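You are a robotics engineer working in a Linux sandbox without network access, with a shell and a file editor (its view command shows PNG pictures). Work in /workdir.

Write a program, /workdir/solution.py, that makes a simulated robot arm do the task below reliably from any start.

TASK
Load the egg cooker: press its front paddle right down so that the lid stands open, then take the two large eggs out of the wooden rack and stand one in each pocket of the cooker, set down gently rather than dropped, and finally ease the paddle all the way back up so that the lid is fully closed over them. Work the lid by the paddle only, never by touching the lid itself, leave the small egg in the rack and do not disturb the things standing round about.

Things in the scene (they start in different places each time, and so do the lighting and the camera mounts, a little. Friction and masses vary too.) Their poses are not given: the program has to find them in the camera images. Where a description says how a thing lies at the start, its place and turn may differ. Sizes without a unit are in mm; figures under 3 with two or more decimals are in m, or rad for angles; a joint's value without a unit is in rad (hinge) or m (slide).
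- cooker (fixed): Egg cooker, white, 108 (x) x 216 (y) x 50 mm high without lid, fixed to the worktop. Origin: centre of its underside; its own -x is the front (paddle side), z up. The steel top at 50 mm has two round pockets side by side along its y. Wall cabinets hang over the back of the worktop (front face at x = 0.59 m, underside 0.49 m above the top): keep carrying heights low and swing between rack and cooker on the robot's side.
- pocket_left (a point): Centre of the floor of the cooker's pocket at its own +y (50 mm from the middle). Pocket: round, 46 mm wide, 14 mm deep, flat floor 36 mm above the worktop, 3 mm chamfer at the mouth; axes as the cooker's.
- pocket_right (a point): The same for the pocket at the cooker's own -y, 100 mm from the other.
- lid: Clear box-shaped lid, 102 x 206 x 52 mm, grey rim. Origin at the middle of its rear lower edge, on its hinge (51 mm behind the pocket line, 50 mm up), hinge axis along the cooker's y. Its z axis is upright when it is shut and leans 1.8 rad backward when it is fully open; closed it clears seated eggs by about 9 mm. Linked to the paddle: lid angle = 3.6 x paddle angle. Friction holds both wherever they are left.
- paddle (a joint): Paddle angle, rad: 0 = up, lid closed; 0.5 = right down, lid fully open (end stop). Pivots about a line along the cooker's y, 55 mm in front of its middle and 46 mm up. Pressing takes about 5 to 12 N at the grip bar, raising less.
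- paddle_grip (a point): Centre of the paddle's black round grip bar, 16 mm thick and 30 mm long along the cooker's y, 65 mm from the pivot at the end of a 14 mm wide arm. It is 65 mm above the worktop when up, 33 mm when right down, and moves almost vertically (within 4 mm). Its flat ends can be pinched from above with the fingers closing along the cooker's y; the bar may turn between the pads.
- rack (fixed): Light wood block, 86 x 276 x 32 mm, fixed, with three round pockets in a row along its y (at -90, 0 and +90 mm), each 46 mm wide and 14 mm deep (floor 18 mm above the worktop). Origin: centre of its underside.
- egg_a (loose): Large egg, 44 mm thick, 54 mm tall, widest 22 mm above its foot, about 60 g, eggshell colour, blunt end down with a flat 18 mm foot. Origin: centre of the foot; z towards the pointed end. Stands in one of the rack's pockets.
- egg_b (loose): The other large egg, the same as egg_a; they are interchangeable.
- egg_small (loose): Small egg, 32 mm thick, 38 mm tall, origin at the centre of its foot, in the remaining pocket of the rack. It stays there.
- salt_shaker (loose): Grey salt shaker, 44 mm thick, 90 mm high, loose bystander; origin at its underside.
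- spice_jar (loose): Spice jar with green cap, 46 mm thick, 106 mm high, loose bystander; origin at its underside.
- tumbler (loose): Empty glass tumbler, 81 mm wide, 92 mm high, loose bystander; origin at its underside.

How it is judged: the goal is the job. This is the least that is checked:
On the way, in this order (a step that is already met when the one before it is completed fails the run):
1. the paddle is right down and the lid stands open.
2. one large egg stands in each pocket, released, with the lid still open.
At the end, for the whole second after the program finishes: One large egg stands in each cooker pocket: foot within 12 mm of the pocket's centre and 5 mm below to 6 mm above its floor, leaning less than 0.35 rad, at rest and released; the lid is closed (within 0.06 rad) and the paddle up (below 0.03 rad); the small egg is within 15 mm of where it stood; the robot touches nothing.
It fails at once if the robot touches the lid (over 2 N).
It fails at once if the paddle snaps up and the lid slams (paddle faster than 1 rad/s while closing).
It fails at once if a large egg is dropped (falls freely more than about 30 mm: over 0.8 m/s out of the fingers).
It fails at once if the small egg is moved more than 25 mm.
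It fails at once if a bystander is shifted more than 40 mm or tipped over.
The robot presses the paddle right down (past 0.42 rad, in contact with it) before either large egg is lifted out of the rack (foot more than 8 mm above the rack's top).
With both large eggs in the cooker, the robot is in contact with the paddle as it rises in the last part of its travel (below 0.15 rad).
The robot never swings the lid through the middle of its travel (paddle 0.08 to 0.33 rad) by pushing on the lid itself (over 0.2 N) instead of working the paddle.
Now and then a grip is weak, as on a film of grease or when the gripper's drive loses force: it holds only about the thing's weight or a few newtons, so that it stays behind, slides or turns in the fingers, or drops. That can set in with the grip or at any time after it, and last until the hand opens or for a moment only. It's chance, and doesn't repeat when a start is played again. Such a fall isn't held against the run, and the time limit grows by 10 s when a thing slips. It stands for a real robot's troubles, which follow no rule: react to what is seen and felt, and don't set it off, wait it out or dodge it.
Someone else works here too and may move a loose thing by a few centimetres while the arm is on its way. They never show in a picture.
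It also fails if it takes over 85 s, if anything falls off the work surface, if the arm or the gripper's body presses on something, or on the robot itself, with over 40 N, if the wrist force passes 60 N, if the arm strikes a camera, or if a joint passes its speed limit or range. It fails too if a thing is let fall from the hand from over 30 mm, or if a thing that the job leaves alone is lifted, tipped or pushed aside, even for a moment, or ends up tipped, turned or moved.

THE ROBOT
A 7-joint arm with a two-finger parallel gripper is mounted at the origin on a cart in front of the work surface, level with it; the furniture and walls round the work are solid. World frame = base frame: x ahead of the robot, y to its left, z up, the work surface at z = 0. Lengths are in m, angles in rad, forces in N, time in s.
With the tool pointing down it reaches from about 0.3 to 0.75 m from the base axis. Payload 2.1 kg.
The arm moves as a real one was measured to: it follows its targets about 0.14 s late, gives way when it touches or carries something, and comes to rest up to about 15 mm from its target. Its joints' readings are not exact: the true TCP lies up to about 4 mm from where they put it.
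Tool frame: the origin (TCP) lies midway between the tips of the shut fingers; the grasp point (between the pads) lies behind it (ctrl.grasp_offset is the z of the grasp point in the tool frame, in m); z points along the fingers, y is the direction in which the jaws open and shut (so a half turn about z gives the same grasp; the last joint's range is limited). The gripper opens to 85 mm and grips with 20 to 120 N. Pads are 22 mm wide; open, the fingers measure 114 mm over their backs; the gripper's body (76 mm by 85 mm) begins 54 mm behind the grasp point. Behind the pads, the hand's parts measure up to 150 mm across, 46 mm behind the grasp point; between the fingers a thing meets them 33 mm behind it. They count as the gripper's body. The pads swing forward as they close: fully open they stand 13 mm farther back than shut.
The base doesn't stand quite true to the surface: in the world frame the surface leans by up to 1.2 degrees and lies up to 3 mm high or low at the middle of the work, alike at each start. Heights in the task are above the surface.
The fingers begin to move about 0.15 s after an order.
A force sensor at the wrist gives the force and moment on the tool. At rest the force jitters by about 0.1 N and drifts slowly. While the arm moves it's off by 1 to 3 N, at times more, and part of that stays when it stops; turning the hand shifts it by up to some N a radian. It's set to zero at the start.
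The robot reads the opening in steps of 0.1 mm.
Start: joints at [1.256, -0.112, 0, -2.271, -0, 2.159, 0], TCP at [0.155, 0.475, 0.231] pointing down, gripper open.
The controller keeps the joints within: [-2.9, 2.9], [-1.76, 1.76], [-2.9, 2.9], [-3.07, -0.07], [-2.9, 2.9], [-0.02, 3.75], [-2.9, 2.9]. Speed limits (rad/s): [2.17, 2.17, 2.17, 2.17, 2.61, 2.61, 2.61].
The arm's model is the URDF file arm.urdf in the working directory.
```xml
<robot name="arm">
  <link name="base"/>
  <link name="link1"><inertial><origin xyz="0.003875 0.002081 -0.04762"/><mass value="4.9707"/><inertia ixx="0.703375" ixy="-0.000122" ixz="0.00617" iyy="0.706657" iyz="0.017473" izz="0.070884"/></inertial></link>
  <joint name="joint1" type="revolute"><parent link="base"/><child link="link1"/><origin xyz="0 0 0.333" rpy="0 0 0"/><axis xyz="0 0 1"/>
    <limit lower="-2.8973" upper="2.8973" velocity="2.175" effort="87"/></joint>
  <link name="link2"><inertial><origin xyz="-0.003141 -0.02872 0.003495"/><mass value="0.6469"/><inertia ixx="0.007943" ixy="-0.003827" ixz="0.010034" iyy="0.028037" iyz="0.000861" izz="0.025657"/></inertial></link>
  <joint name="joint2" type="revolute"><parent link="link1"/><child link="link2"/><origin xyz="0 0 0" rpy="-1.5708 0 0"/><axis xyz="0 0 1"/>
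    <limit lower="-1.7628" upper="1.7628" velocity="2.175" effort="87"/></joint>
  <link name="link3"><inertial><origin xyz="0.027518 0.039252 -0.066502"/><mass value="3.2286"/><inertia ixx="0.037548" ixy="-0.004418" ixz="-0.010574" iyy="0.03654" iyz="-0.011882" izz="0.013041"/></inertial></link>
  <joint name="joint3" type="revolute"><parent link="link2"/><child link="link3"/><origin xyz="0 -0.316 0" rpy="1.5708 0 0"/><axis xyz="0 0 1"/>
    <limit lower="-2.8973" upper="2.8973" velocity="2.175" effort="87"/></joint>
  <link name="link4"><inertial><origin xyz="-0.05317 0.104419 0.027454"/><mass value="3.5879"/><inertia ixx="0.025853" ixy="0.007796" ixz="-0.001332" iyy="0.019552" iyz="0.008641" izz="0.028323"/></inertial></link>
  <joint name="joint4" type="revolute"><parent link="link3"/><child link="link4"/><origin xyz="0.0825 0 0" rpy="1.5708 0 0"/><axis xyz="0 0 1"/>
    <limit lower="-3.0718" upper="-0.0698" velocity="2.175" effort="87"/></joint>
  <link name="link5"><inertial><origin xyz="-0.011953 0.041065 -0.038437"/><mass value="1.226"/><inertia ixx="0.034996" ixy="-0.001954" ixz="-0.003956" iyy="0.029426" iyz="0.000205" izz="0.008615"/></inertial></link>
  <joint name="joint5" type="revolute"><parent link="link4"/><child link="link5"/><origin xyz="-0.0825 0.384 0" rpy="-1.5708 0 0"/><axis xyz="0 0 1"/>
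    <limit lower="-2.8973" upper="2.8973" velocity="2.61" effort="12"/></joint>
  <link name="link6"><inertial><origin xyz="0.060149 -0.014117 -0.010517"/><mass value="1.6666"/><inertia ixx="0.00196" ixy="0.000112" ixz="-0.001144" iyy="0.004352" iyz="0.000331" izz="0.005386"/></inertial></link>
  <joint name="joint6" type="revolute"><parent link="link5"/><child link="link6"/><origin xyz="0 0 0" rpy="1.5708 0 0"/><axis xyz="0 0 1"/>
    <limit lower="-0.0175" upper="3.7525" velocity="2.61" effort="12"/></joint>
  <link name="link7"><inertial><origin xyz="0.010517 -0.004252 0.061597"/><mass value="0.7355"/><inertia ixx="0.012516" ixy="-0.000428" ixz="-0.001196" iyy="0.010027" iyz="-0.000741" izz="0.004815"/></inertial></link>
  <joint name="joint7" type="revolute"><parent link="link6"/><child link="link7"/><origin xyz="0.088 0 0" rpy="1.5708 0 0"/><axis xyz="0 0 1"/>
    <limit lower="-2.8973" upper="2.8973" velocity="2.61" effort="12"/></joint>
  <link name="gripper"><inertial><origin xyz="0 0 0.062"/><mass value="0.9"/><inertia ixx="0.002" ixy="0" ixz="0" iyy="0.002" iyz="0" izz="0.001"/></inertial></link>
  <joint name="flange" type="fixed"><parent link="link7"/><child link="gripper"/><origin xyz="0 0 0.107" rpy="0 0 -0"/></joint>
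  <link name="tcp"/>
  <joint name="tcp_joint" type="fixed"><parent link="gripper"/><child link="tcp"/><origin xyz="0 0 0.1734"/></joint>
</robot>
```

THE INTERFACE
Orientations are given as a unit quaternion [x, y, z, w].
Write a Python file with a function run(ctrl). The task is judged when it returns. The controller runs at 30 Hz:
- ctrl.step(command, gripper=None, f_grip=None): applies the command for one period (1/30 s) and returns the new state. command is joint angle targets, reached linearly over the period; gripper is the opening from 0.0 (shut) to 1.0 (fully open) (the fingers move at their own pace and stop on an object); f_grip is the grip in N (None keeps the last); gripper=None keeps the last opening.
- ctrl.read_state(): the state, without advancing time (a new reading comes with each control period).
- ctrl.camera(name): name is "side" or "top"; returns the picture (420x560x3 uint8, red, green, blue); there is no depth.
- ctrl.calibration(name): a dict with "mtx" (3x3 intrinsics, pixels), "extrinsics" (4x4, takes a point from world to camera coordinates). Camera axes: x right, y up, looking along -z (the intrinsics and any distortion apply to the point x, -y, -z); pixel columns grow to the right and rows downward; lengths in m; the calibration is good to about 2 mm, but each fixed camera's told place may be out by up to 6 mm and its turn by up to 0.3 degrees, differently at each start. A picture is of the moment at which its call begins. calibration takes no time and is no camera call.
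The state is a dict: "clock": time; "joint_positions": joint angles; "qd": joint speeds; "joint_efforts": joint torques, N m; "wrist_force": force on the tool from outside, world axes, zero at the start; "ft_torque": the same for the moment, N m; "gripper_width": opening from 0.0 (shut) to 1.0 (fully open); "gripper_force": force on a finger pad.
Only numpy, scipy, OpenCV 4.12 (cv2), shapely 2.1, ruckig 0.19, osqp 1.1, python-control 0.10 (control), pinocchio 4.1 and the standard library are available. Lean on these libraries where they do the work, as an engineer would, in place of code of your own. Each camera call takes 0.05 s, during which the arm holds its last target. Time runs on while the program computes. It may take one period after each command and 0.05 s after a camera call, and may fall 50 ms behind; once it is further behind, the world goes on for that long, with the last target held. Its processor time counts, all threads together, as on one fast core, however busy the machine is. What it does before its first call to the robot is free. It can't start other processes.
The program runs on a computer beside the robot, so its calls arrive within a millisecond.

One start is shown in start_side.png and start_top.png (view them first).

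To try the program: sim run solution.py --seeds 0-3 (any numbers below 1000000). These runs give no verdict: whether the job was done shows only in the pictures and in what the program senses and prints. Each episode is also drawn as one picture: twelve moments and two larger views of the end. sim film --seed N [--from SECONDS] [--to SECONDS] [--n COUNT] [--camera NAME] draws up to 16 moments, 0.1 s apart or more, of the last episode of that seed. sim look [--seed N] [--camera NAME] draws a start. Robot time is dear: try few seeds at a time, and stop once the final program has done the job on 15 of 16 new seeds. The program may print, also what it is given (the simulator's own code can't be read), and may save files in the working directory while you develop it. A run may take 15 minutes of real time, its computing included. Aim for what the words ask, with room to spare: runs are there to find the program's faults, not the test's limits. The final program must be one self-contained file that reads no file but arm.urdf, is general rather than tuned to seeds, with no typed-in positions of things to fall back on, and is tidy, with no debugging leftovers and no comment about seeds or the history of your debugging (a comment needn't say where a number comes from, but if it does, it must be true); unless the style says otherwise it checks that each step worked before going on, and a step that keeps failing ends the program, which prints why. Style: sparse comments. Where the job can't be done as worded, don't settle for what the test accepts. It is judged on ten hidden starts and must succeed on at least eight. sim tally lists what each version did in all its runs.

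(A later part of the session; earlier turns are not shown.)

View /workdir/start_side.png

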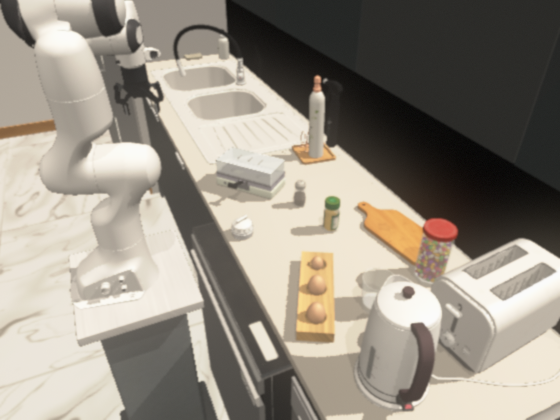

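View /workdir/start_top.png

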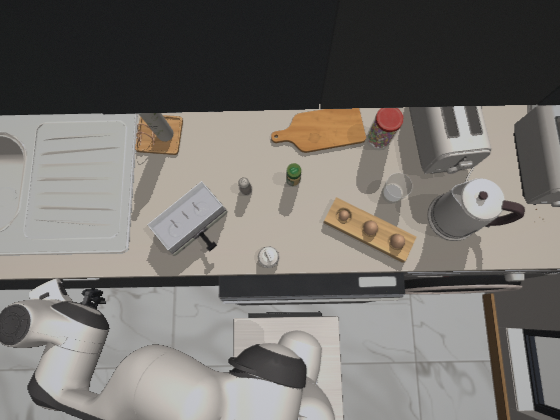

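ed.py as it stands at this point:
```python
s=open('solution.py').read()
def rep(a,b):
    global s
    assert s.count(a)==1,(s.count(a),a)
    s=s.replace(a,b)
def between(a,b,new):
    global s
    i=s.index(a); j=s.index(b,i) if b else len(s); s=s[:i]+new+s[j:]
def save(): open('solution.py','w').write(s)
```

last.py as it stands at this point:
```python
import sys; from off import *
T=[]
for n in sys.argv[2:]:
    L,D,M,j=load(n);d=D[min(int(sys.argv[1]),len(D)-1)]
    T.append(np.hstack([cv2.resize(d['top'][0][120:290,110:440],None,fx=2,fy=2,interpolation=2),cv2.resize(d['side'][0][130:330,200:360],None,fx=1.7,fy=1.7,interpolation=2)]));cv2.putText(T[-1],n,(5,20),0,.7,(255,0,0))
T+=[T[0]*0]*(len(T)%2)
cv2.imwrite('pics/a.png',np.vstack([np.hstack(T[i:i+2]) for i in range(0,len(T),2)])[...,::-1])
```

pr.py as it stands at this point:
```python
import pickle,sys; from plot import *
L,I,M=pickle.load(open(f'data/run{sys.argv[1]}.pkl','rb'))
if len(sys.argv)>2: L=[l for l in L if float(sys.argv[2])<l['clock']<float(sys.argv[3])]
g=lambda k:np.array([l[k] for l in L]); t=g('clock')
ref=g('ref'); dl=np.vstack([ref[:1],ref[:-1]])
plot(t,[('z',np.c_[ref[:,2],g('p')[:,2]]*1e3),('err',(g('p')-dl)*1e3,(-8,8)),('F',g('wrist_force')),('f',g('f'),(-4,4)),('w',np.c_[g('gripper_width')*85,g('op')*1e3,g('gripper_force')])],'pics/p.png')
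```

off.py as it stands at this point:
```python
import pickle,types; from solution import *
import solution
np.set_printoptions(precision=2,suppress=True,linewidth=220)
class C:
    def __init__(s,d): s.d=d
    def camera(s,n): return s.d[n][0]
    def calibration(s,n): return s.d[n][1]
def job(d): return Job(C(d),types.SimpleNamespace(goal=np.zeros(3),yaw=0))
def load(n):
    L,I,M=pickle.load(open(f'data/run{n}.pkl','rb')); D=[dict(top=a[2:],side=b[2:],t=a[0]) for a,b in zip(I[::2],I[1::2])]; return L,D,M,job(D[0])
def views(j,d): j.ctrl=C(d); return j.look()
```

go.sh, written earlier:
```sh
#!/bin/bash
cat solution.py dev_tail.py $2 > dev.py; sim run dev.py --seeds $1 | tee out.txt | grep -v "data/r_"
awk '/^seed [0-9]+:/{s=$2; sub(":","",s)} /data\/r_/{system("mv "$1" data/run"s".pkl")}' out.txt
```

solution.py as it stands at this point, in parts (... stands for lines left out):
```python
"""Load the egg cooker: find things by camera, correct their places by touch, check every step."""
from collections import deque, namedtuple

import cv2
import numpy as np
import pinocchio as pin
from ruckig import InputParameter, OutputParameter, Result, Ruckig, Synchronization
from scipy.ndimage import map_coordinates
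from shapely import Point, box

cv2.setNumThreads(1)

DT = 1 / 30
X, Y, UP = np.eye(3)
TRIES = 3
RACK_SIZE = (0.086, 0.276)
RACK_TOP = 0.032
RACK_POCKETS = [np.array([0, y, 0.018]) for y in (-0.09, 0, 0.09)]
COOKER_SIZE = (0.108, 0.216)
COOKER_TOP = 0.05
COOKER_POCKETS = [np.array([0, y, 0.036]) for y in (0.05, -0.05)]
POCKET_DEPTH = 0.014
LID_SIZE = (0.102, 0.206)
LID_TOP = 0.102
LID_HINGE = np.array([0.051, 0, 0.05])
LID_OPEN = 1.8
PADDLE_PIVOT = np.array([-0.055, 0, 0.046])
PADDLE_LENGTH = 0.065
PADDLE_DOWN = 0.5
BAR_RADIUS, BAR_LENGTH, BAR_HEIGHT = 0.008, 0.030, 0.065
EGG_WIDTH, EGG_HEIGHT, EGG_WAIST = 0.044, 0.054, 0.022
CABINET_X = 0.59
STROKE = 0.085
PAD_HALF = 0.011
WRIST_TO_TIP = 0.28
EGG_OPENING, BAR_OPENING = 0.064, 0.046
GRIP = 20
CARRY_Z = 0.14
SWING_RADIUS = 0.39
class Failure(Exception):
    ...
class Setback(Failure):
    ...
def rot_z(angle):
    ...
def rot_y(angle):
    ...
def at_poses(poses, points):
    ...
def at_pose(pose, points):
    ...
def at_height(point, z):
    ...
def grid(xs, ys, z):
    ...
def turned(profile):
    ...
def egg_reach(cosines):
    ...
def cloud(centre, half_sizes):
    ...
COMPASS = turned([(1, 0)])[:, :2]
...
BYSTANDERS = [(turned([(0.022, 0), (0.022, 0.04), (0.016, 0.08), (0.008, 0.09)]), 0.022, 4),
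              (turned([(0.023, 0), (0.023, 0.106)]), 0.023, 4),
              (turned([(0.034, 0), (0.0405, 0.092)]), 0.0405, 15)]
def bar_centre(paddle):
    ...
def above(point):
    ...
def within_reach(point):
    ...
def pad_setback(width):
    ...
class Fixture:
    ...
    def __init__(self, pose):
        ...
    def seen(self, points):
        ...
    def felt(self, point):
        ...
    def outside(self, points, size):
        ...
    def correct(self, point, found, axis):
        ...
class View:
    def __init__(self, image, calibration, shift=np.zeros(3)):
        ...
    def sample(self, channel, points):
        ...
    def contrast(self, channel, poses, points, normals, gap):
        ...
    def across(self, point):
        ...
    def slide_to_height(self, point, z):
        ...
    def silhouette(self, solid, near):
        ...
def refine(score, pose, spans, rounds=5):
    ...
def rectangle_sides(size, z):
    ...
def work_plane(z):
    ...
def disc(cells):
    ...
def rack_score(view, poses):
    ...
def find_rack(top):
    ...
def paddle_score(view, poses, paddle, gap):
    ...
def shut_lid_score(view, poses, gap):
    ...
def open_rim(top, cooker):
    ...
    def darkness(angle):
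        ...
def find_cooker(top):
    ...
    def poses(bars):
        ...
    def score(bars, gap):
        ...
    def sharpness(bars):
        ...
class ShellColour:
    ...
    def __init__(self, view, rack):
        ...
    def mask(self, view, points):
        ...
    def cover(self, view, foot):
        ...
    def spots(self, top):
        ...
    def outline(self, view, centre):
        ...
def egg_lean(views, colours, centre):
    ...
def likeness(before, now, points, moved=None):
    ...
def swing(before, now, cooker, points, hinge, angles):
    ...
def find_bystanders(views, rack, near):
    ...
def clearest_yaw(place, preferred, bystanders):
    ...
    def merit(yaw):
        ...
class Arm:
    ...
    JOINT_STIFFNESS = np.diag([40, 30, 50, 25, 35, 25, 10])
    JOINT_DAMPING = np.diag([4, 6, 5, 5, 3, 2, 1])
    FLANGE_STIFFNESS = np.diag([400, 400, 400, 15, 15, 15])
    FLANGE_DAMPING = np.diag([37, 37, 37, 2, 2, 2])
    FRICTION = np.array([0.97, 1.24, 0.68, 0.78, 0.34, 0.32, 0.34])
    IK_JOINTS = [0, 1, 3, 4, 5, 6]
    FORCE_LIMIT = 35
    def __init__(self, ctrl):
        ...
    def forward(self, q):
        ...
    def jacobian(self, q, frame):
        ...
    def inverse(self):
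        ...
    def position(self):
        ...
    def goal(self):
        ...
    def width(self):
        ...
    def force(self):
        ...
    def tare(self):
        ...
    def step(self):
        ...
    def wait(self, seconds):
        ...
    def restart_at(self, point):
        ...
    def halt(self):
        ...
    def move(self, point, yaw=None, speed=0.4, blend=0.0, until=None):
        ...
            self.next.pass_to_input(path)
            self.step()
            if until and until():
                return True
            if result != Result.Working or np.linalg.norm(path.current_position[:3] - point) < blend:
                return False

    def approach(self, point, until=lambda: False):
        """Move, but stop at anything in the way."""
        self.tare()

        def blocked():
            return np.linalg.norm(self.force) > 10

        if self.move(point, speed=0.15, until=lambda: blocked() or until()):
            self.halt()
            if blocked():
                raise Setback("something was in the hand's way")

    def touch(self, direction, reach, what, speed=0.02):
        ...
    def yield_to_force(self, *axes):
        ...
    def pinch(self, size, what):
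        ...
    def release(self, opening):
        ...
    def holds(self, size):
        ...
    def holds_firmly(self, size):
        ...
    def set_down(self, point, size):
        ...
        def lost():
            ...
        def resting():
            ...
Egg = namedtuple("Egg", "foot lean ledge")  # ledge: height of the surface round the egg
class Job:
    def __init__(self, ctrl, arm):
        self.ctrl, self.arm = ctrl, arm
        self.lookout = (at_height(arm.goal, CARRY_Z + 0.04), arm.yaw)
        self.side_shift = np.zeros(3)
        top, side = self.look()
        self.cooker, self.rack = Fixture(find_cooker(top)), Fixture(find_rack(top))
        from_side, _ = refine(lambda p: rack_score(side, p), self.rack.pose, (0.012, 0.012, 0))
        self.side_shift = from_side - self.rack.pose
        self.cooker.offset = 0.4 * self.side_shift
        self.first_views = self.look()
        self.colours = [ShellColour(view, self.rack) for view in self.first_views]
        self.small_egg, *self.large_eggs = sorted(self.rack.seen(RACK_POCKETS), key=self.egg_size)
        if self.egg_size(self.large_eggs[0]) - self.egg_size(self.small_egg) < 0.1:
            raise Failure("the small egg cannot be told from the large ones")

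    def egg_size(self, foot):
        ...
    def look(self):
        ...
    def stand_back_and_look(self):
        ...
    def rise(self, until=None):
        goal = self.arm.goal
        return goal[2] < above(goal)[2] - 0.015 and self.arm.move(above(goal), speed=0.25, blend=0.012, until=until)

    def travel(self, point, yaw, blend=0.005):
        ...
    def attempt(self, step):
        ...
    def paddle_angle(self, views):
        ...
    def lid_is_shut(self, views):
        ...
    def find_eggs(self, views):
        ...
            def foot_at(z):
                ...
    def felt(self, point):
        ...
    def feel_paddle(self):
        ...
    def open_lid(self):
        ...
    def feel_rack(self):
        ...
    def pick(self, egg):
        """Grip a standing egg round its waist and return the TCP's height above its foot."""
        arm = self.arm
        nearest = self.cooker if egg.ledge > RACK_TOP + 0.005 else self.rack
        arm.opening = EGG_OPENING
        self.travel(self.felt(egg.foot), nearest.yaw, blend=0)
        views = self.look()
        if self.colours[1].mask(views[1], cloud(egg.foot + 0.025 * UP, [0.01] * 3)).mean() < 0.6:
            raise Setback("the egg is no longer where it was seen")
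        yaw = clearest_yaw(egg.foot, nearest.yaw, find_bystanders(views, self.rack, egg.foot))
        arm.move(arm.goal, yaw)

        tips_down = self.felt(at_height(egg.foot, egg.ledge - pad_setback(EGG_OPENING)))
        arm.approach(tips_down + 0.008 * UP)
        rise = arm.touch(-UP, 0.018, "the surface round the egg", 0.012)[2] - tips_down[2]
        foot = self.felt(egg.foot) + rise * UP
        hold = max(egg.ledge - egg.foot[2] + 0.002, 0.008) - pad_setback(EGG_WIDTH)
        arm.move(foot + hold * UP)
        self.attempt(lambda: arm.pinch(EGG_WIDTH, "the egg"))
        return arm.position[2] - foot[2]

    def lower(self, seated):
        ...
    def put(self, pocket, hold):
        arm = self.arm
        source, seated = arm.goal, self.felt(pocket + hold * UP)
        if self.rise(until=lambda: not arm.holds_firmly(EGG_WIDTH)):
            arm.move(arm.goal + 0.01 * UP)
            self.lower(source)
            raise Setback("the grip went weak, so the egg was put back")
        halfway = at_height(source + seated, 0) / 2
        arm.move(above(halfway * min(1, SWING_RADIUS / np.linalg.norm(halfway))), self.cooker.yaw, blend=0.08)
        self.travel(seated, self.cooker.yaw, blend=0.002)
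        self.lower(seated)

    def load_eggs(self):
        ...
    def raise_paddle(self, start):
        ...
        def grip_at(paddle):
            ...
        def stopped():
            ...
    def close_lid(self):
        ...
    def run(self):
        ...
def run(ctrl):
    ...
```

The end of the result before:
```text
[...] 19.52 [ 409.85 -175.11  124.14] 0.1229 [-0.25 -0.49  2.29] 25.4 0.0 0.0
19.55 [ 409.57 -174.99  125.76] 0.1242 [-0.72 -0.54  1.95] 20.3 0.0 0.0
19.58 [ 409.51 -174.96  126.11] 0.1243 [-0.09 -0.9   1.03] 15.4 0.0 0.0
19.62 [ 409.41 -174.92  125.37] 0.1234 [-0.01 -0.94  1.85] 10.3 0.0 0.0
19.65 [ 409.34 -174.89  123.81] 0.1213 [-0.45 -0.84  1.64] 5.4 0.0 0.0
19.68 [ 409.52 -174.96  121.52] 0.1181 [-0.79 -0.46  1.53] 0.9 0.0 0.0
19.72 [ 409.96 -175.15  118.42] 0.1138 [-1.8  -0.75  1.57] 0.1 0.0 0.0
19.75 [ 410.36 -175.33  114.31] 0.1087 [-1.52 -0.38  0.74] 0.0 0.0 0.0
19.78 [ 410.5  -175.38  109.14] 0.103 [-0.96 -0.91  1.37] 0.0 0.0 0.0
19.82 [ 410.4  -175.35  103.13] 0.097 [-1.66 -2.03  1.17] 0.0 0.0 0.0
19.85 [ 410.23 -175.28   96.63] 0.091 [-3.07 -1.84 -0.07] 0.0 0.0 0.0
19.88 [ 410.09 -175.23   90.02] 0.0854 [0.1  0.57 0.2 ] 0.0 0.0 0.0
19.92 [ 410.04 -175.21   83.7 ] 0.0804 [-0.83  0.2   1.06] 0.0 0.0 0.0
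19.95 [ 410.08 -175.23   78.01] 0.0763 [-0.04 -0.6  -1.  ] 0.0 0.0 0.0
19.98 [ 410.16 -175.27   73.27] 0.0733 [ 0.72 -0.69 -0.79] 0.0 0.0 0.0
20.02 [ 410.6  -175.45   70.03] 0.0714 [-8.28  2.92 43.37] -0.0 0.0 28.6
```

```bash
cd /workdir; python - <<'E'
from ed import *
rep("            arm.move(arm.goal + 0.01 * UP)\n","            arm.brake()\n")
rep('''    def approach''','''    def brake(self):
        self.path.control_interface = ControlInterface.Velocity
        self.move(self.goal)
        self.path.control_interface = ControlInterface.Position

    def approach''')
rep("from ruckig import ","from ruckig import ControlInterface, ")
rep("speed=0.25, blend=0.012","speed=0.18, blend=0.012")
save()
s=open('inject.py').read()
i=s.index("    mode=");j=s.index("    def step")
s=s[:i]+"""    import glob
    E=ctrl.calibration('top')['extrinsics']
    delay=[d for n,d in eval(open('delays.txt').read()).items() if np.allclose(pickle.load(open(f'data/s{n}.pkl','rb'))['top'][1]['extrinsics'],E)][0]; print('inject',delay)
"""+s[j:]
open('inject.py','w').write(s)
E
echo "{23:0.3,6:-1.5,20:999,106:-2.9}" > delays.txt; ./go.sh 6,20,23,106 inject.py | grep -v drawn;  python last.py -2 6 23 20 106; python pr.py 6 35 70
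```

View /workdir/pics/a.png

```text
seed 6: ran (57.41 s, 0.47 s of it while the program computed)
  peaks (forces smoothed over 0.04 s; joint_speed as a share of its limit): {'wrist_N': 14.38, 'joint_speed': 0.56}
  printed:
    inject -1.5
    [ 0.527 -0.058  0.018  0.   ] [ 0.486 -0.138  0.018  0.   ]
    seat [ 0.4 -0.3  0.9] [-0.4 -0.5  2.2]
    [ 0.527 -0.058  0.018  0.   ] [0.477 0.401 0.036 0.1  ]
    seat [ 0.5 -0.2 -0.2] [-0.3 -0.3  2.7]
    [0.477 0.401 0.036 0.1  ] [0.529 0.316 0.036 0.3  ]
    top [-0.0019 -0.0014 -0.0157] [-0.0012 -0.0057 -1.5964] 9.321257438764665
    The lid is not shut yet: the paddle is at 0.22 rad.
    top [ 0.0006 -0.      0.005 ] [  4.9298   3.0946 -14.8464] 8.273446457215027
    Done: both large eggs stand in the cooker and the lid is shut.
seed 20: ran (51.42 s, 0.55 s of it while the program computed)
  peaks (forces smoothed over 0.04 s; joint_speed as a share of its limit): {'wrist_N': 18.26, 'joint_speed': 0.6}
  printed:
    inject 999
    [ 0.413 -0.115  0.018  0.   ] [ 0.39  -0.202  0.018  0.   ]
    seat [ 0.6 -0.2  0.8] [-0.3 -0.6  2.4]
    [ 0.413 -0.115  0.018  0.   ] [0.394 0.392 0.036 0.1  ]
    seat [ 0.3 -0.3 -0.3] [-0.4 -0.4  5.2]
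    [0.394 0.392 0.036 0.1  ] [0.45  0.309 0.036 0.1  ]
    top [ 0.0004 -0.0002  0.0021] [  7.4859   5.079  -14.7473] 8.41992899813635
    Done: both large eggs stand in the cooker and the lid is shut.
seed 23: ran (61.66 s, 0.69 s of it while the program computed)
  peaks (forces smoothed over 0.04 s; joint_speed as a share of its limit): {'wrist_N': 16.34, 'joint_speed': 0.62}
  printed:
    inject 0.3
    [ 0.459 -0.101  0.018  0.   ] [ 0.413 -0.179  0.018  0.   ]
    seat [-0.4  0.9 55. ] [ 0.  -0.  -0.1]
    Trying again: the egg slipped out of the fingers.
    [ 0.459 -0.101  0.018  0.   ] [ 0.413 -0.179  0.018  0.   ]
    seat [ 0.6 -0.1  0.3] [-0.1 -0.3  2.5]
    [ 0.459 -0.101  0.018  0.   ] [0.429 0.356 0.036 0.2  ]
    seat [ 0.6 -0.3 -0.3] [-0.4 -0.4  2.5]
    [0.429 0.356 0.036 0.2  ] [0.473 0.266 0.036 0.2  ]
    top [ 0.0003 -0.0002  0.0022] [  8.2154   3.518  -15.4913] 8.071859179047584
    Done: both large eggs stand in the cooker and the lid is shut.
seed 106: ran (55.14 s, 0.54 s of it while the program computed)
  peaks (forces smoothed over 0.04 s; joint_speed as a share of its limit): {'wrist_N': 15.58, 'joint_speed': 0.61}
  printed:
    inject -2.9
    [ 0.391 -0.289  0.018  0.   ] [ 0.438 -0.212  0.018  0.   ]
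    Trying again: the fingers got no firm hold of the egg.
    seat [ 0.4 -0.3  0.7] [-0.1 -0.1  4.2]
    [ 0.438 -0.212  0.018  0.   ] [0.444 0.353 0.036 0.2  ]
    seat [ 0.3 -0.3 -0.2] [-0.2 -0.4  2.9]
    [0.444 0.353 0.036 0.2  ] [0.498 0.269 0.036 0.3  ]
    top [ 0.0004 -0.0001  0.0023] [  7.998    4.0452 -15.2791] 8.163910874506957
    Done: both large eggs stand in the cooker and the lid is shut.
4 run
```

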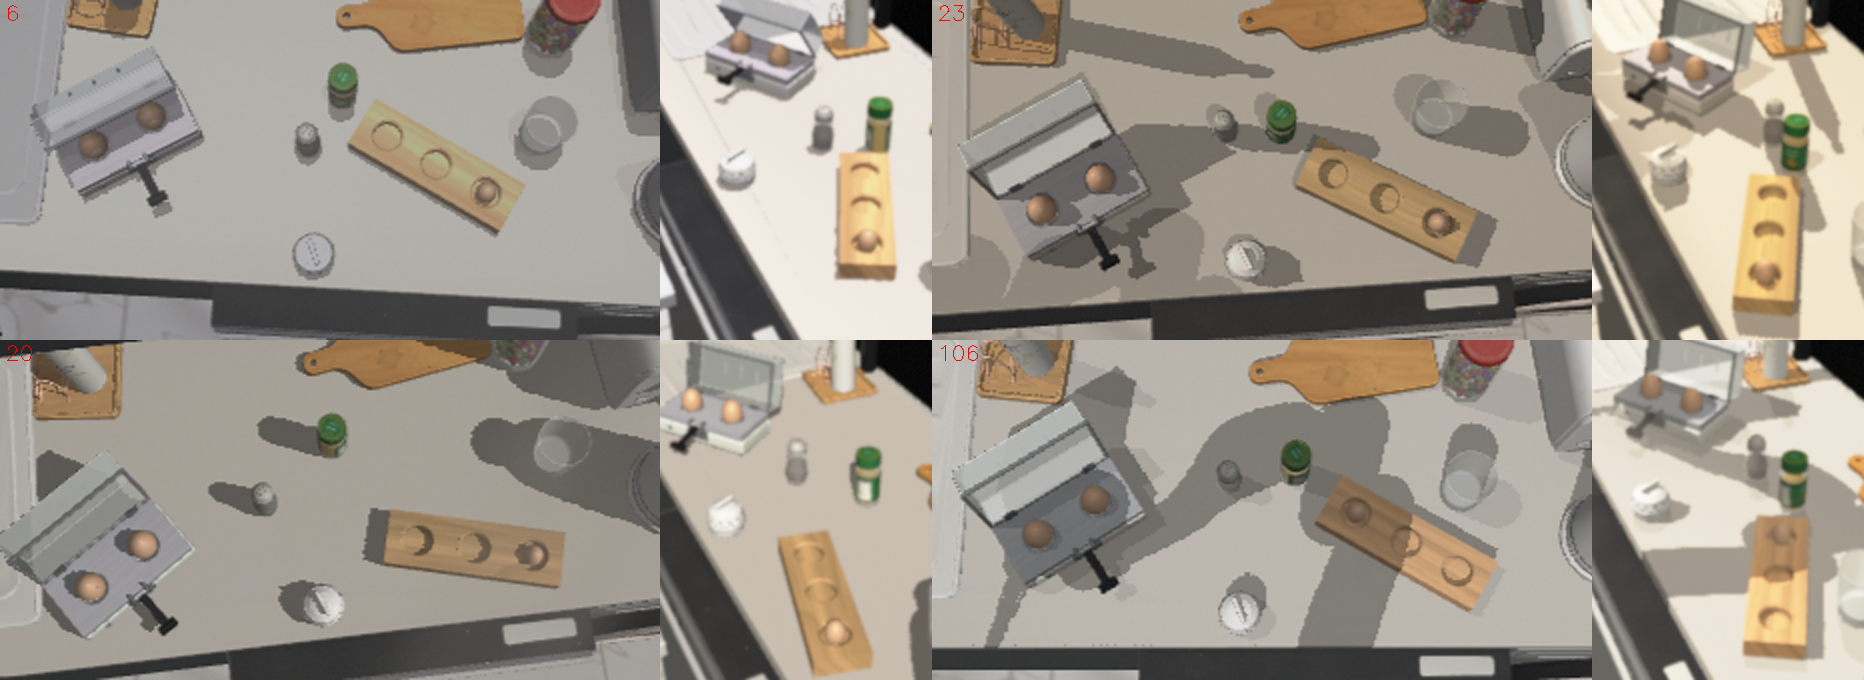

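```bash
cd /workdir; python - <<'E'
from off import *
for n in (6,20,23,106):
    L,D,M,j=load(n); g=lambda k:np.array([l[k] for l in L]); t=g('clock');w=g('gripper_width')*85;gf=g('gripper_force');v=np.gradient(g('p')[:,2],t)
    k=(abs(w-29.5)<1.5)&(gf>5); e=(abs(w-42)<1.5)&(gf>5)&(g('p')[:,1]>.2)&(g('p')[:,2]<.06)
    print(n,'paddle rad/s %.2f'%(v[k].max()/.065),'set-down N %.1f'%g('f')[e,2].max(),'v %.3f'%v[e].min(), swing(j.first_views,views(j,D[-1]),j.cooker,cloud([-.03,0,.085],(.03,.1,.025)),LID_HINGE,np.arange(0,.4,.01)))
    if n==106: print(np.c_[t,w,gf][(t>18.2)&(t<19.6)][::2].T)
from ed import *
import re,ed
ed.s=re.sub(r'\n *print\(("seat"|"top"|\*\[).*','',ed.s)
rep("(at_height(arm.goal, CARRY_Z + 0.04), arm.yaw)","(arm.goal, arm.yaw)")
rep("speed=0.15, until=lambda: blocked()","speed=0.1, until=lambda: blocked()")
rep(".mean() < 0.6:",".mean() < 0.5:")
save()
E
sed -n '1,45p;335,900p' solution.py; awk 'length>120' solution.py; sim tally | tail -5
```

```text
6 paddle rad/s 0.29 set-down N 6.1 v -0.012 (np.float64(0.0), np.float64(0.9926860182501196))
20 paddle rad/s 0.27 set-down N 6.0 v -0.013 (np.float64(0.0), np.float64(0.9785602378786427))
23 paddle rad/s 0.27 set-down N 2.9 v -0.013 (np.float64(0.0), np.float64(0.99807951069025))
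106 paddle rad/s 0.27 set-down N 6.3 v -0.013 (np.float64(0.0), np.float64(0.9830569033633831))
[[18.23 18.29 18.36 18.43 18.49 18.56 18.62 18.69 18.76 18.82 18.89 18.96 19.02 19.09 19.16 19.23 19.29 19.36 19.43 19.49 19.56]
 [56.84 55.08 53.44 51.79 50.15 48.51 46.74 45.1  43.46 42.16 42.16 42.16 42.16 42.16 42.63 42.75 42.75 42.75 42.75 43.69 47.1 ]
 [ 0.    0.    0.    0.    0.    0.03  0.03  0.03  1.03 19.43 19.67 19.68 19.68 20.26  7.16  6.58  6.42  6.42  6.42  0.    0.  ]]
"""Load the egg cooker: find things by camera, correct their places by touch, check every step."""
from collections import deque, namedtuple

import cv2
import numpy as np
import pinocchio as pin
from ruckig import ControlInterface, InputParameter, OutputParameter, Result, Ruckig, Synchronization
from scipy.ndimage import map_coordinates
from shapely import Point, box

cv2.setNumThreads(1)

DT = 1 / 30
X, Y, UP = np.eye(3)
TRIES = 3

RACK_SIZE = (0.086, 0.276)
RACK_TOP = 0.032
RACK_POCKETS = [np.array([0, y, 0.018]) for y in (-0.09, 0, 0.09)]
COOKER_SIZE = (0.108, 0.216)
COOKER_TOP = 0.05
COOKER_POCKETS = [np.array([0, y, 0.036]) for y in (0.05, -0.05)]
POCKET_DEPTH = 0.014
LID_SIZE = (0.102, 0.206)
LID_TOP = 0.102
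LID_HINGE = np.array([0.051, 0, 0.05])
LID_OPEN = 1.8
PADDLE_PIVOT = np.array([-0.055, 0, 0.046])
PADDLE_LENGTH = 0.065
PADDLE_DOWN = 0.5
BAR_RADIUS, BAR_LENGTH, BAR_HEIGHT = 0.008, 0.030, 0.065
EGG_WIDTH, EGG_HEIGHT, EGG_WAIST = 0.044, 0.054, 0.022
CABINET_X = 0.59

STROKE = 0.085
PAD_HALF = 0.011
WRIST_TO_TIP = 0.28
EGG_OPENING, BAR_OPENING = 0.064, 0.046
GRIP = 20
CARRY_Z = 0.14
SWING_RADIUS = 0.39


class Failure(Exception):
    """The job cannot go on."""
    """The lean that best explains an egg's outlines, whatever their shift and swell."""
    axes = turned((np.sin(lean), np.cos(lean)) for lean in np.arange(0, 2.1, 0.1))
    nuisance = np.c_[COMPASS, np.ones(len(COMPASS))]
    shape_only = np.eye(len(COMPASS)) - nuisance @ np.linalg.pinv(nuisance)
    misfit = np.zeros(len(axes))
    for view, colour in zip(views, colours):
        outline = colour.outline(view, centre)
        if outline is not None:
            misfit += (((outline - egg_reach(axes @ (COMPASS @ view.across(centre)).T)) @ shape_only) ** 2).sum(1)
    return np.arccos(axes[misfit.argmin(), 2])


def likeness(before, now, points, moved=None):
    """Correlation between how points looked before and how they look now, perhaps moved."""
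    moved = points if moved is None else moved
    return np.mean([np.corrcoef(old.sample(old.light, points), new.sample(new.light, moved))[0, 1]
                    for old, new in zip(before, now)])


def swing(before, now, cooker, points, hinge, angles):
    """How far a part of the cooker has turned since the earlier views, and how well it then matches."""
    matches = [likeness(before, now, cooker.seen(points), cooker.seen(hinge + (points - hinge) @ rot_y(angle).T))
               for angle in angles]
    return abs(angles[np.argmax(matches)]), max(matches)


def find_bystanders(views, rack, near):
    """(place, radius) of whatever looks like a bystander round a point."""
    span = np.arange(-0.16, 0.16, 0.005)
    spots = grid(near[0] + span, near[1] + span, 0).reshape(-1, 3)
    off_rack = rack.outside(spots, RACK_SIZE)
    found = []
    for solid, radius, gain in BYSTANDERS:
        score = off_rack > 0.7 * radius
        for view in views:
            edges = view.contrast(view.light, spots, *view.silhouette(solid, near), 0.004)
            score = score * np.maximum(0, -np.tanh(gain * edges).mean(1))
        while score.max() > 0.2:
            spot = spots[score.argmax()]
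            found.append((score.max(), spot, radius))
            score[np.linalg.norm(spots - spot, axis=1) < 0.04] = 0
    return [(spot, radius) for score, spot, radius in found
            if not any(other[0] > score and np.linalg.norm(other[1] - spot) < 0.04 for other in found)]


def clearest_yaw(place, preferred, bystanders):
    hand = box(-0.02, -0.075, 0.02, 0.075) | box(-0.038, -0.043, 0.038, 0.043)

    def merit(yaw):
        gaps = [hand.distance(Point((rot_z(-yaw) @ (spot - place))[:2])) - radius for spot, radius in bystanders]
        return min([0.025, *gaps]) - 0.005 * abs(yaw - preferred)

    return max(preferred + np.linspace(-0.7, 0.7, 15), key=merit)


# ---------------------------------------------------------------- arm

class Arm:
    """Moves the TCP along smooth paths in (x, y, z, yaw), with a servo against joint friction."""

    JOINT_STIFFNESS = np.diag([40, 30, 50, 25, 35, 25, 10])
    JOINT_DAMPING = np.diag([4, 6, 5, 5, 3, 2, 1])
    FLANGE_STIFFNESS = np.diag([400, 400, 400, 15, 15, 15])
    FLANGE_DAMPING = np.diag([37, 37, 37, 2, 2, 2])
    FRICTION = np.array([0.97, 1.24, 0.68, 0.78, 0.34, 0.32, 0.34])
    IK_JOINTS = [0, 1, 3, 4, 5, 6]
    FORCE_LIMIT = 35

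    def __init__(self, ctrl):
        self.model = pin.buildModelFromUrdf("arm.urdf")
        self.data = self.model.createData()
        self.tcp, self.flange = self.model.getFrameId("tcp"), self.model.getFrameId("gripper")
        self.ctrl = ctrl
        self.state = ctrl.read_state()
        self.targets = [np.array(self.state["joint_positions"])] * 3
        self.integral = np.zeros(7)
        self.opening = STROKE
        self.give = np.zeros(3)
        self.otg, self.path, self.next = Ruckig(4, DT), InputParameter(4), OutputParameter(4)
        start = self.forward(self.targets[0])
        self.yaw = np.arctan2(start.rotation[1, 0], start.rotation[0, 0])
        self.path.current_position = [*start.translation, self.yaw]
        self.path.max_acceleration = [1.0, 1.0, 1.0, 4]
        self.path.max_jerk = [8, 8, 8, 30]
        self.path.synchronization = Synchronization.Phase
        self.wrenches = [np.zeros(6)] * 4
        self.tare()

    def forward(self, q):
        pin.framesForwardKinematics(self.model, self.data, np.asarray(q))
        return self.data.oMf[self.tcp].copy()

    def jacobian(self, q, frame):
        return pin.computeFrameJacobian(self.model, self.data, q, frame, pin.LOCAL_WORLD_ALIGNED)

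    def inverse(self):
        point, rotation = self.goal, rot_z(self.path.current_position[3]) @ np.diag([1, -1, -1])
        q = self.targets[-1].copy()
        for _ in range(3):
            pose = self.forward(q)
            error = np.r_[point - pose.translation, pin.log3(rotation @ pose.rotation.T)]
            q[self.IK_JOINTS] += np.linalg.solve(self.jacobian(q, self.tcp)[:, self.IK_JOINTS], error)
        margin = np.minimum(q - self.model.lowerPositionLimit, self.model.upperPositionLimit - q)
        if margin.min() < 0.03 or np.any(np.abs(q - self.targets[-1]) > 0.85 * DT * self.model.velocityLimit):
            raise Failure("the arm cannot follow the path")
        return q

    @property
    def position(self):
        return self.forward(self.state["joint_positions"]).translation.copy()

    @property
    def goal(self):
        return np.array(self.path.current_position[:3]) + self.give

    @property
    def width(self):
        return self.state["gripper_width"] * STROKE

    @property
    def force(self):
        """Force at the fingertips since tare(); its level part comes from the quieter moment reading."""
        wrench = self.wrenches[-1] - self.zero
        return np.array([-wrench[4] / WRIST_TO_TIP, wrench[3] / WRIST_TO_TIP, wrench[2]])

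    def tare(self):
        self.zero = np.mean(self.wrenches, 0)
        self.unloaded_integral = self.integral

    def step(self):
        self.targets = [*self.targets[1:], self.inverse()]
        due, _, target = self.targets
        due_speed, speed = np.diff(self.targets, axis=0) / DT
        error = due - self.state["joint_positions"]
        self.integral = np.clip(self.integral + 2 * DT * error, -0.04, 0.04)
        jacobian = self.jacobian(target, self.flange)
        stiffness = self.JOINT_STIFFNESS + jacobian.T @ self.FLANGE_STIFFNESS @ jacobian
        damping = self.JOINT_DAMPING + jacobian.T @ self.FLANGE_DAMPING @ jacobian
        torque = (0.7 * pin.crba(self.model, self.data, target) @ (speed - due_speed) / DT + damping @ speed
                  + self.FRICTION * np.tanh((speed + 8 * error) / 0.01))
        feedback = 1.3 * error + 0.08 * (due_speed - self.state["qd"]) + self.integral
        command = target + feedback + np.linalg.solve(stiffness, torque)
        self.state = self.ctrl.step(command, self.opening / STROKE, GRIP)
        self.wrenches = [*self.wrenches[1:], np.r_[self.state["wrist_force"], self.state["ft_torque"]]]
        if np.linalg.norm(self.state["wrist_force"]) > self.FORCE_LIMIT:
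            raise Failure("the hand ran into something")

    def wait(self, seconds):
        for _ in range(round(seconds / DT)):
            self.step()

    def restart_at(self, point):
        self.give = np.zeros(3)
        self.path.current_position = [*point, *self.path.current_position[3:]]

    def halt(self):
        """Stop where the arm really is and stop pushing."""
        self.integral = self.unloaded_integral
        self.restart_at(self.position)
        self.path.current_velocity = self.path.current_acceleration = [0.0] * 4
        self.targets = [self.inverse()] * 3

    def move(self, point, yaw=None, speed=0.4, blend=0.0, until=None):
        """Go to a point, or to within blend of it. True if until() ended the move first."""
        path = self.path
        self.restart_at(self.goal)
        self.yaw = self.yaw if yaw is None else yaw
        # Ruckig rejects moves that consist only of rounding noise.
        path.target_position, path.current_position, path.current_velocity, path.current_acceleration = np.round(
            [[*point, self.yaw], path.current_position, path.current_velocity, path.current_acceleration], 5)
        path.max_velocity = [speed, speed, speed, 1.2]
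        while True:
            result = self.otg.update(path, self.next)
            self.next.pass_to_input(path)
            self.step()
            if until and until():
                return True
            if result != Result.Working or np.linalg.norm(path.current_position[:3] - point) < blend:
                return False

    def brake(self):
        self.path.control_interface = ControlInterface.Velocity
        self.move(self.goal)
        self.path.control_interface = ControlInterface.Position

    def approach(self, point, until=lambda: False):
        """Move, but stop at anything in the way."""
        self.tare()

        def blocked():
            return np.linalg.norm(self.force) > 10

        if self.move(point, speed=0.1, until=lambda: blocked() or until()):
            self.halt()
            if blocked():
                raise Setback("something was in the hand's way")

    def touch(self, direction, reach, what, speed=0.02):
        """Feel along a direction and return the TCP's place at contact."""
        self.wait(0.2)
        self.tare()
        threshold = 3 if direction[2] else 0.8
        if not self.move(self.goal + reach * direction, speed=speed, until=lambda: -self.force @ direction > threshold):
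            raise Setback(f"{what} is not where it was seen")
        self.halt()
        return self.position

    def yield_to_force(self, *axes):
        """Give way for one period along the given level axes."""
        for axis in axes:
            push = self.force @ axis
            self.give = self.give + axis * DT * np.clip(0.003 * (push - np.clip(push, -0.4, 0.4)), -0.015, 0.015)

    def pinch(self, size, what):
        """Close slowly on a thing, centring on it."""
        opening, axis = self.opening, rot_z(self.yaw) @ Y
        self.wait(0.1)
        self.tare()
        while self.opening > size - 0.008:
            self.opening -= 0.025 * DT
            self.yield_to_force(axis)
            self.step()
        for tick in range(12):
            if tick == 6 and self.holds(size):  # anything thinner is left untouched
                self.opening = 0
            self.yield_to_force(axis)
            self.step()
        if not self.holds_firmly(size):
            self.release(opening)
            raise Setback(f"the fingers got no firm hold of {what}")

    def release(self, opening):
        self.opening = self.width
        while self.opening < opening:
            self.opening = min(opening, self.opening + 0.05 * DT)
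            self.step()
        self.wait(0.25)

    def holds(self, size):
        return -0.007 < self.width - size < 0.004

    def holds_firmly(self, size):
        return self.holds(size) and self.state["gripper_force"] > GRIP / 2

    def set_down(self, point, size):
        """Lower what is held, letting it centre itself, until it rests near the point or is lost."""
        heights = deque(maxlen=8)

        def lost():
            return not self.holds(size)

        def resting():
            self.yield_to_force(X, Y)
            self.give = self.give + UP * DT * 0.012 * np.clip((self.force[2] - 1) / 2, 0, 1.5)
            heights.append(self.position[2])
            return len(heights) == heights.maxlen and np.ptp(heights) < 0.0004 and self.force[2] > 1.8

        self.approach(point + 0.02 * UP, until=lost)
        self.wait(0.25)
        self.tare()
        stopped = self.move(point - 0.01 * UP, speed=0.012, until=lambda: lost() or resting())
        self.halt()
        if not stopped:
            raise Failure("there was no floor to set the egg on")


# ---------------------------------------------------------------- the job

Egg = namedtuple("Egg", "foot lean ledge")  # ledge: height of the surface round the egg


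class Job:
    def __init__(self, ctrl, arm):
        self.ctrl, self.arm = ctrl, arm
        self.lookout = (arm.goal, arm.yaw)
        self.side_shift = np.zeros(3)
        top, side = self.look()
        self.cooker, self.rack = Fixture(find_cooker(top)), Fixture(find_rack(top))
        from_side, _ = refine(lambda p: rack_score(side, p), self.rack.pose, (0.012, 0.012, 0))
        self.side_shift = from_side - self.rack.pose
        self.cooker.offset = 0.4 * self.side_shift
        self.first_views = self.look()
        self.colours = [ShellColour(view, self.rack) for view in self.first_views]
        self.small_egg, *self.large_eggs = sorted(self.rack.seen(RACK_POCKETS), key=self.egg_size)
        if self.egg_size(self.large_eggs[0]) - self.egg_size(self.small_egg) < 0.1:
            raise Failure("the small egg cannot be told from the large ones")

    def egg_size(self, foot):
        return np.mean([colour.cover(view, foot) for colour, view in zip(self.colours, self.first_views)])

    def look(self):
        """Both views, the side one shifted to agree with the top one."""
        return (View(self.ctrl.camera("top"), self.ctrl.calibration("top")),
                View(self.ctrl.camera("side"), self.ctrl.calibration("side"), self.side_shift))

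    def stand_back_and_look(self):
        self.rise()
        self.arm.move(*self.lookout)
        return self.look()

    def rise(self, until=None):
        goal = self.arm.goal
        return goal[2] < above(goal)[2] - 0.015 and self.arm.move(above(goal), speed=0.18, blend=0.012, until=until)

    def travel(self, point, yaw, blend=0.005):
        self.rise()
        self.arm.move(above(point), yaw, blend=blend)

    def attempt(self, step):
        for tries_left in reversed(range(TRIES)):
            try:
                return step()
            except Setback as setback:
                if not tries_left:
                    raise Failure(f"{setback}, {TRIES} times over") from None
                print(f"Trying again: {setback}.")

    def paddle_angle(self, views):
        bar = cloud(bar_centre(0), (0.013, 0.02, 0.013))
        return swing(self.first_views, views, self.cooker, bar, PADDLE_PIVOT, -np.linspace(0, PADDLE_DOWN, 26))[0]

    def lid_is_shut(self, views):
        front = cloud([-0.03, 0, 0.085], (0.03, 0.1, 0.025))
        angle, match = swing(self.first_views, views, self.cooker, front, LID_HINGE, np.arange(0, 0.4, 0.01))
        return angle < 0.035 and match > 0.6

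    def find_eggs(self, views):
        """The large eggs in sight, each put on the surface it must rest on."""
        top = views[0]
        pockets = [*self.rack.seen(RACK_POCKETS), *self.cooker.seen(COOKER_POCKETS)]
        eggs = [Egg(foot, 0, RACK_TOP) for foot in self.large_eggs
                if likeness(self.first_views, views, cloud(foot + 0.03 * UP, (0.025, 0.025, 0.015))) > 0.95]
        for spot in self.colours[0].spots(top):
            def foot_at(z):
                return top.slide_to_height(spot, z + EGG_WAIST) - EGG_WAIST * UP

            pocket = min(pockets, key=lambda p: np.linalg.norm(foot_at(p[2]) - p))
            if np.linalg.norm(foot_at(pocket[2]) - pocket) < 0.012:
                foot, ledge = pocket, pocket[2] + POCKET_DEPTH
            else:
                ledge = max(RACK_TOP * (self.rack.outside(foot_at(RACK_TOP), RACK_SIZE) < 0),
                            COOKER_TOP * (self.cooker.outside(foot_at(COOKER_TOP), COOKER_SIZE) < 0))
                foot = foot_at(ledge)
            known = [self.small_egg, *(egg.foot for egg in eggs)]
            if within_reach(foot) and np.linalg.norm(known - foot, axis=1).min() > 0.035:
                eggs.append(Egg(foot, egg_lean(views, self.colours, foot + EGG_WAIST * UP), ledge))
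        return eggs

    def felt(self, point):
        """Where the arm will find a seen point, from the offsets felt at the rack and the cooker."""
        to_rack = max(self.rack.outside(point, RACK_SIZE), 0)
        to_cooker = max(self.cooker.outside(point, COOKER_SIZE), 0)
        return point + (to_cooker * self.rack.offset + to_rack * self.cooker.offset) / (to_rack + to_cooker)

    def feel_paddle(self):
        arm, cooker, bar = self.arm, self.cooker, bar_centre(0)
        arm.opening = 0.066
        beside = bar - (0.008 + pad_setback(arm.opening)) * UP
        self.travel(cooker.felt(beside), cooker.yaw)
        arm.approach(cooker.felt(beside))
        contact = arm.touch(cooker.y, 0.036, "the end of the paddle's bar")
        cooker.correct(bar + (arm.width - BAR_LENGTH) / 2 * Y, contact, cooker.y)

        front = bar - (BAR_RADIUS + PAD_HALF) * X - 0.009 * UP
        arm.move(cooker.felt(beside + 0.01 * Y), blend=0.004)
        arm.move(cooker.felt(front - 0.016 * X))
        arm.opening = 0
        arm.wait(0.4)
        cooker.correct(front, arm.touch(cooker.x, 0.034, "the front of the paddle's bar"), cooker.x)

        top = bar + BAR_RADIUS * UP
        arm.move(cooker.felt(front - 0.006 * X), blend=0.002)
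        arm.move(cooker.felt(front - 0.006 * X + 0.03 * UP), blend=0.003)
        arm.move(cooker.felt(top + 0.012 * UP))
        cooker.correct(top, arm.touch(-UP, 0.025, "the top of the paddle's bar"), UP)

    def open_lid(self):
        arm = self.arm
        bottom = self.cooker.felt(bar_centre(PADDLE_DOWN) + BAR_RADIUS * UP)
        arm.move(self.cooker.felt(bar_centre(0) + BAR_RADIUS * UP), speed=0.05)
        arm.move(bottom - 0.025 * UP, speed=0.025,
                 until=lambda: arm.force[2] > (13 if arm.position[2] < bottom[2] + 0.002 else 25))
        short = arm.position[2] - bottom[2]
        arm.halt()
        if abs(short) > 0.003:
            raise Setback("the paddle did not go right down")

    def feel_rack(self):
        arm, rack = self.arm, self.rack
        rack.offset = self.cooker.offset * [1, 1, 0]
        front = np.array([-RACK_SIZE[0] / 2 - PAD_HALF, 0, RACK_TOP - 0.012])
        self.travel(rack.felt(front - 0.012 * X), rack.yaw)
        arm.approach(rack.felt(front - 0.012 * X))
        rack.correct(front, arm.touch(rack.x, 0.026, "the front of the rack"), rack.x)
        arm.move(rack.felt(front - 0.006 * X))

    def pick(self, egg):
        """Grip a standing egg round its waist and return the TCP's height above its foot."""
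        arm = self.arm
        nearest = self.cooker if egg.ledge > RACK_TOP + 0.005 else self.rack
        arm.opening = EGG_OPENING
        self.travel(self.felt(egg.foot), nearest.yaw, blend=0)
        views = self.look()
        if self.colours[1].mask(views[1], cloud(egg.foot + 0.025 * UP, [0.01] * 3)).mean() < 0.5:
            raise Setback("the egg is no longer where it was seen")
        yaw = clearest_yaw(egg.foot, nearest.yaw, find_bystanders(views, self.rack, egg.foot))
        arm.move(arm.goal, yaw)

        tips_down = self.felt(at_height(egg.foot, egg.ledge - pad_setback(EGG_OPENING)))
        arm.approach(tips_down + 0.008 * UP)
        rise = arm.touch(-UP, 0.018, "the surface round the egg", 0.012)[2] - tips_down[2]
        foot = self.felt(egg.foot) + rise * UP
        hold = max(egg.ledge - egg.foot[2] + 0.002, 0.008) - pad_setback(EGG_WIDTH)
        arm.move(foot + hold * UP)
        self.attempt(lambda: arm.pinch(EGG_WIDTH, "the egg"))
        return arm.position[2] - foot[2]

    def lower(self, seated):
        arm = self.arm
        arm.set_down(seated, EGG_WIDTH)
        if not arm.holds(EGG_WIDTH):
            raise Setback("the egg slipped out of the fingers")
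        arm.release(EGG_OPENING)

    def put(self, pocket, hold):
        arm = self.arm
        source, seated = arm.goal, self.felt(pocket + hold * UP)
        if self.rise(until=lambda: not arm.holds_firmly(EGG_WIDTH)):
            arm.brake()
            self.lower(source)
            raise Setback("the grip went weak, so the egg was put back")
        halfway = at_height(source + seated, 0) / 2
        arm.move(above(halfway * min(1, SWING_RADIUS / np.linalg.norm(halfway))), self.cooker.yaw, blend=0.08)
        self.travel(seated, self.cooker.yaw, blend=0.002)
        self.lower(seated)

    def load_eggs(self):
        if open_rim(self.look()[0], self.cooker) < 0.06:
            raise Failure("the lid did not stay open")
        views = self.first_views
        for tries_left in reversed(range(len(COOKER_POCKETS) + TRIES + 1)):
            eggs = self.find_eggs(views)
            if any(egg.lean > 0.9 for egg in eggs):
                raise Failure("an egg has fallen over and cannot be stood up again")
            pockets = self.cooker.seen(COOKER_POCKETS)
            empty = [pocket for pocket in pockets if not any(np.allclose(egg.foot, pocket) for egg in eggs)]
            waiting = [egg for egg in eggs if not any(np.allclose(egg.foot, pocket) for pocket in pockets)]
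            if not empty:
                return
            if not waiting:
                raise Failure("a large egg is nowhere to be seen within reach")
            if not tries_left:
                raise Failure("loading the eggs keeps failing")
            try:
                self.put(empty[0], self.pick(min(waiting, key=lambda egg: egg.foot[1])))
            except Setback as setback:
                if self.arm.holds_firmly(EGG_WIDTH):
                    raise
                print(f"Trying again: {setback}.")
                self.arm.opening = EGG_OPENING
            views = self.stand_back_and_look()

    def raise_paddle(self, start):
        arm, cooker = self.arm, self.cooker

        def grip_at(paddle):
            return cooker.felt(bar_centre(paddle) - 0.015 * UP)

        arm.opening = BAR_OPENING
        self.travel(grip_at(start), cooker.yaw)
        arm.approach(grip_at(start))
        pulls = deque([0], maxlen=20)

        def stopped():
            arm.yield_to_force(cooker.y)
            pull = -arm.force[2]
            if arm.position[2] < grip_at(0.04)[2]:
                pulls.append(pull)
            elif pull > np.median(pulls) + 6:
                return True
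            return pull > 24 or not arm.holds_firmly(BAR_LENGTH)

        self.attempt(lambda: arm.pinch(BAR_LENGTH, "the paddle's bar"))
        for paddle in np.arange(start - 0.05, -0.3, -0.05):
            point = grip_at(max(paddle, 0)) - PADDLE_LENGTH * min(paddle, 0) * UP
            if arm.move(point, speed=0.013, blend=0.0015, until=stopped):
                break
        arm.halt()
        arm.release(BAR_OPENING)

    def close_lid(self):
        paddle = PADDLE_DOWN
        for _ in range(TRIES):
            self.attempt(lambda: self.raise_paddle(paddle))
            views = self.stand_back_and_look()
            if self.lid_is_shut(views):
                return
            paddle = self.paddle_angle(views)
            print(f"The lid is not shut yet: the paddle is at {paddle:.2f} rad.")
        raise Failure("the lid would not shut")

    def run(self):
        self.attempt(self.feel_paddle)
        self.attempt(self.open_lid)
        self.attempt(self.feel_rack)
        self.load_eggs()
        self.close_lid()


def run(ctrl):
    arm = Arm(ctrl)
    try:
        Job(ctrl, arm).run()
        print("Done: both large eggs stand in the cooker and the lid is shut.")
    except Failure as failure:
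        ctrl.step(ctrl.read_state()["joint_positions"])
        print(f"Stopped: {failure}.")
version 7, grab.py: 40 runs, on seeds 100-139; peak wrist force 0 N, highest fall 0 mm, largest shift of a thing to be left alone 1 mm
version 8, dev.py: 3 runs, on seeds 6,9,23; peak wrist force 15 N, highest fall 40 mm, largest shift of a thing to be left alone 1 mm
version 9, dev.py: 2 runs, on seeds 20,106; peak wrist force 13 N, highest fall 0 mm, largest shift of a thing to be left alone 1 mm
version 10, dev.py: 4 runs, on seeds 6,20,23,106; peak wrist force 18 N, highest fall 10 mm, largest shift of a thing to be left alone 1 mm
The program as it stands hasn't run.
```

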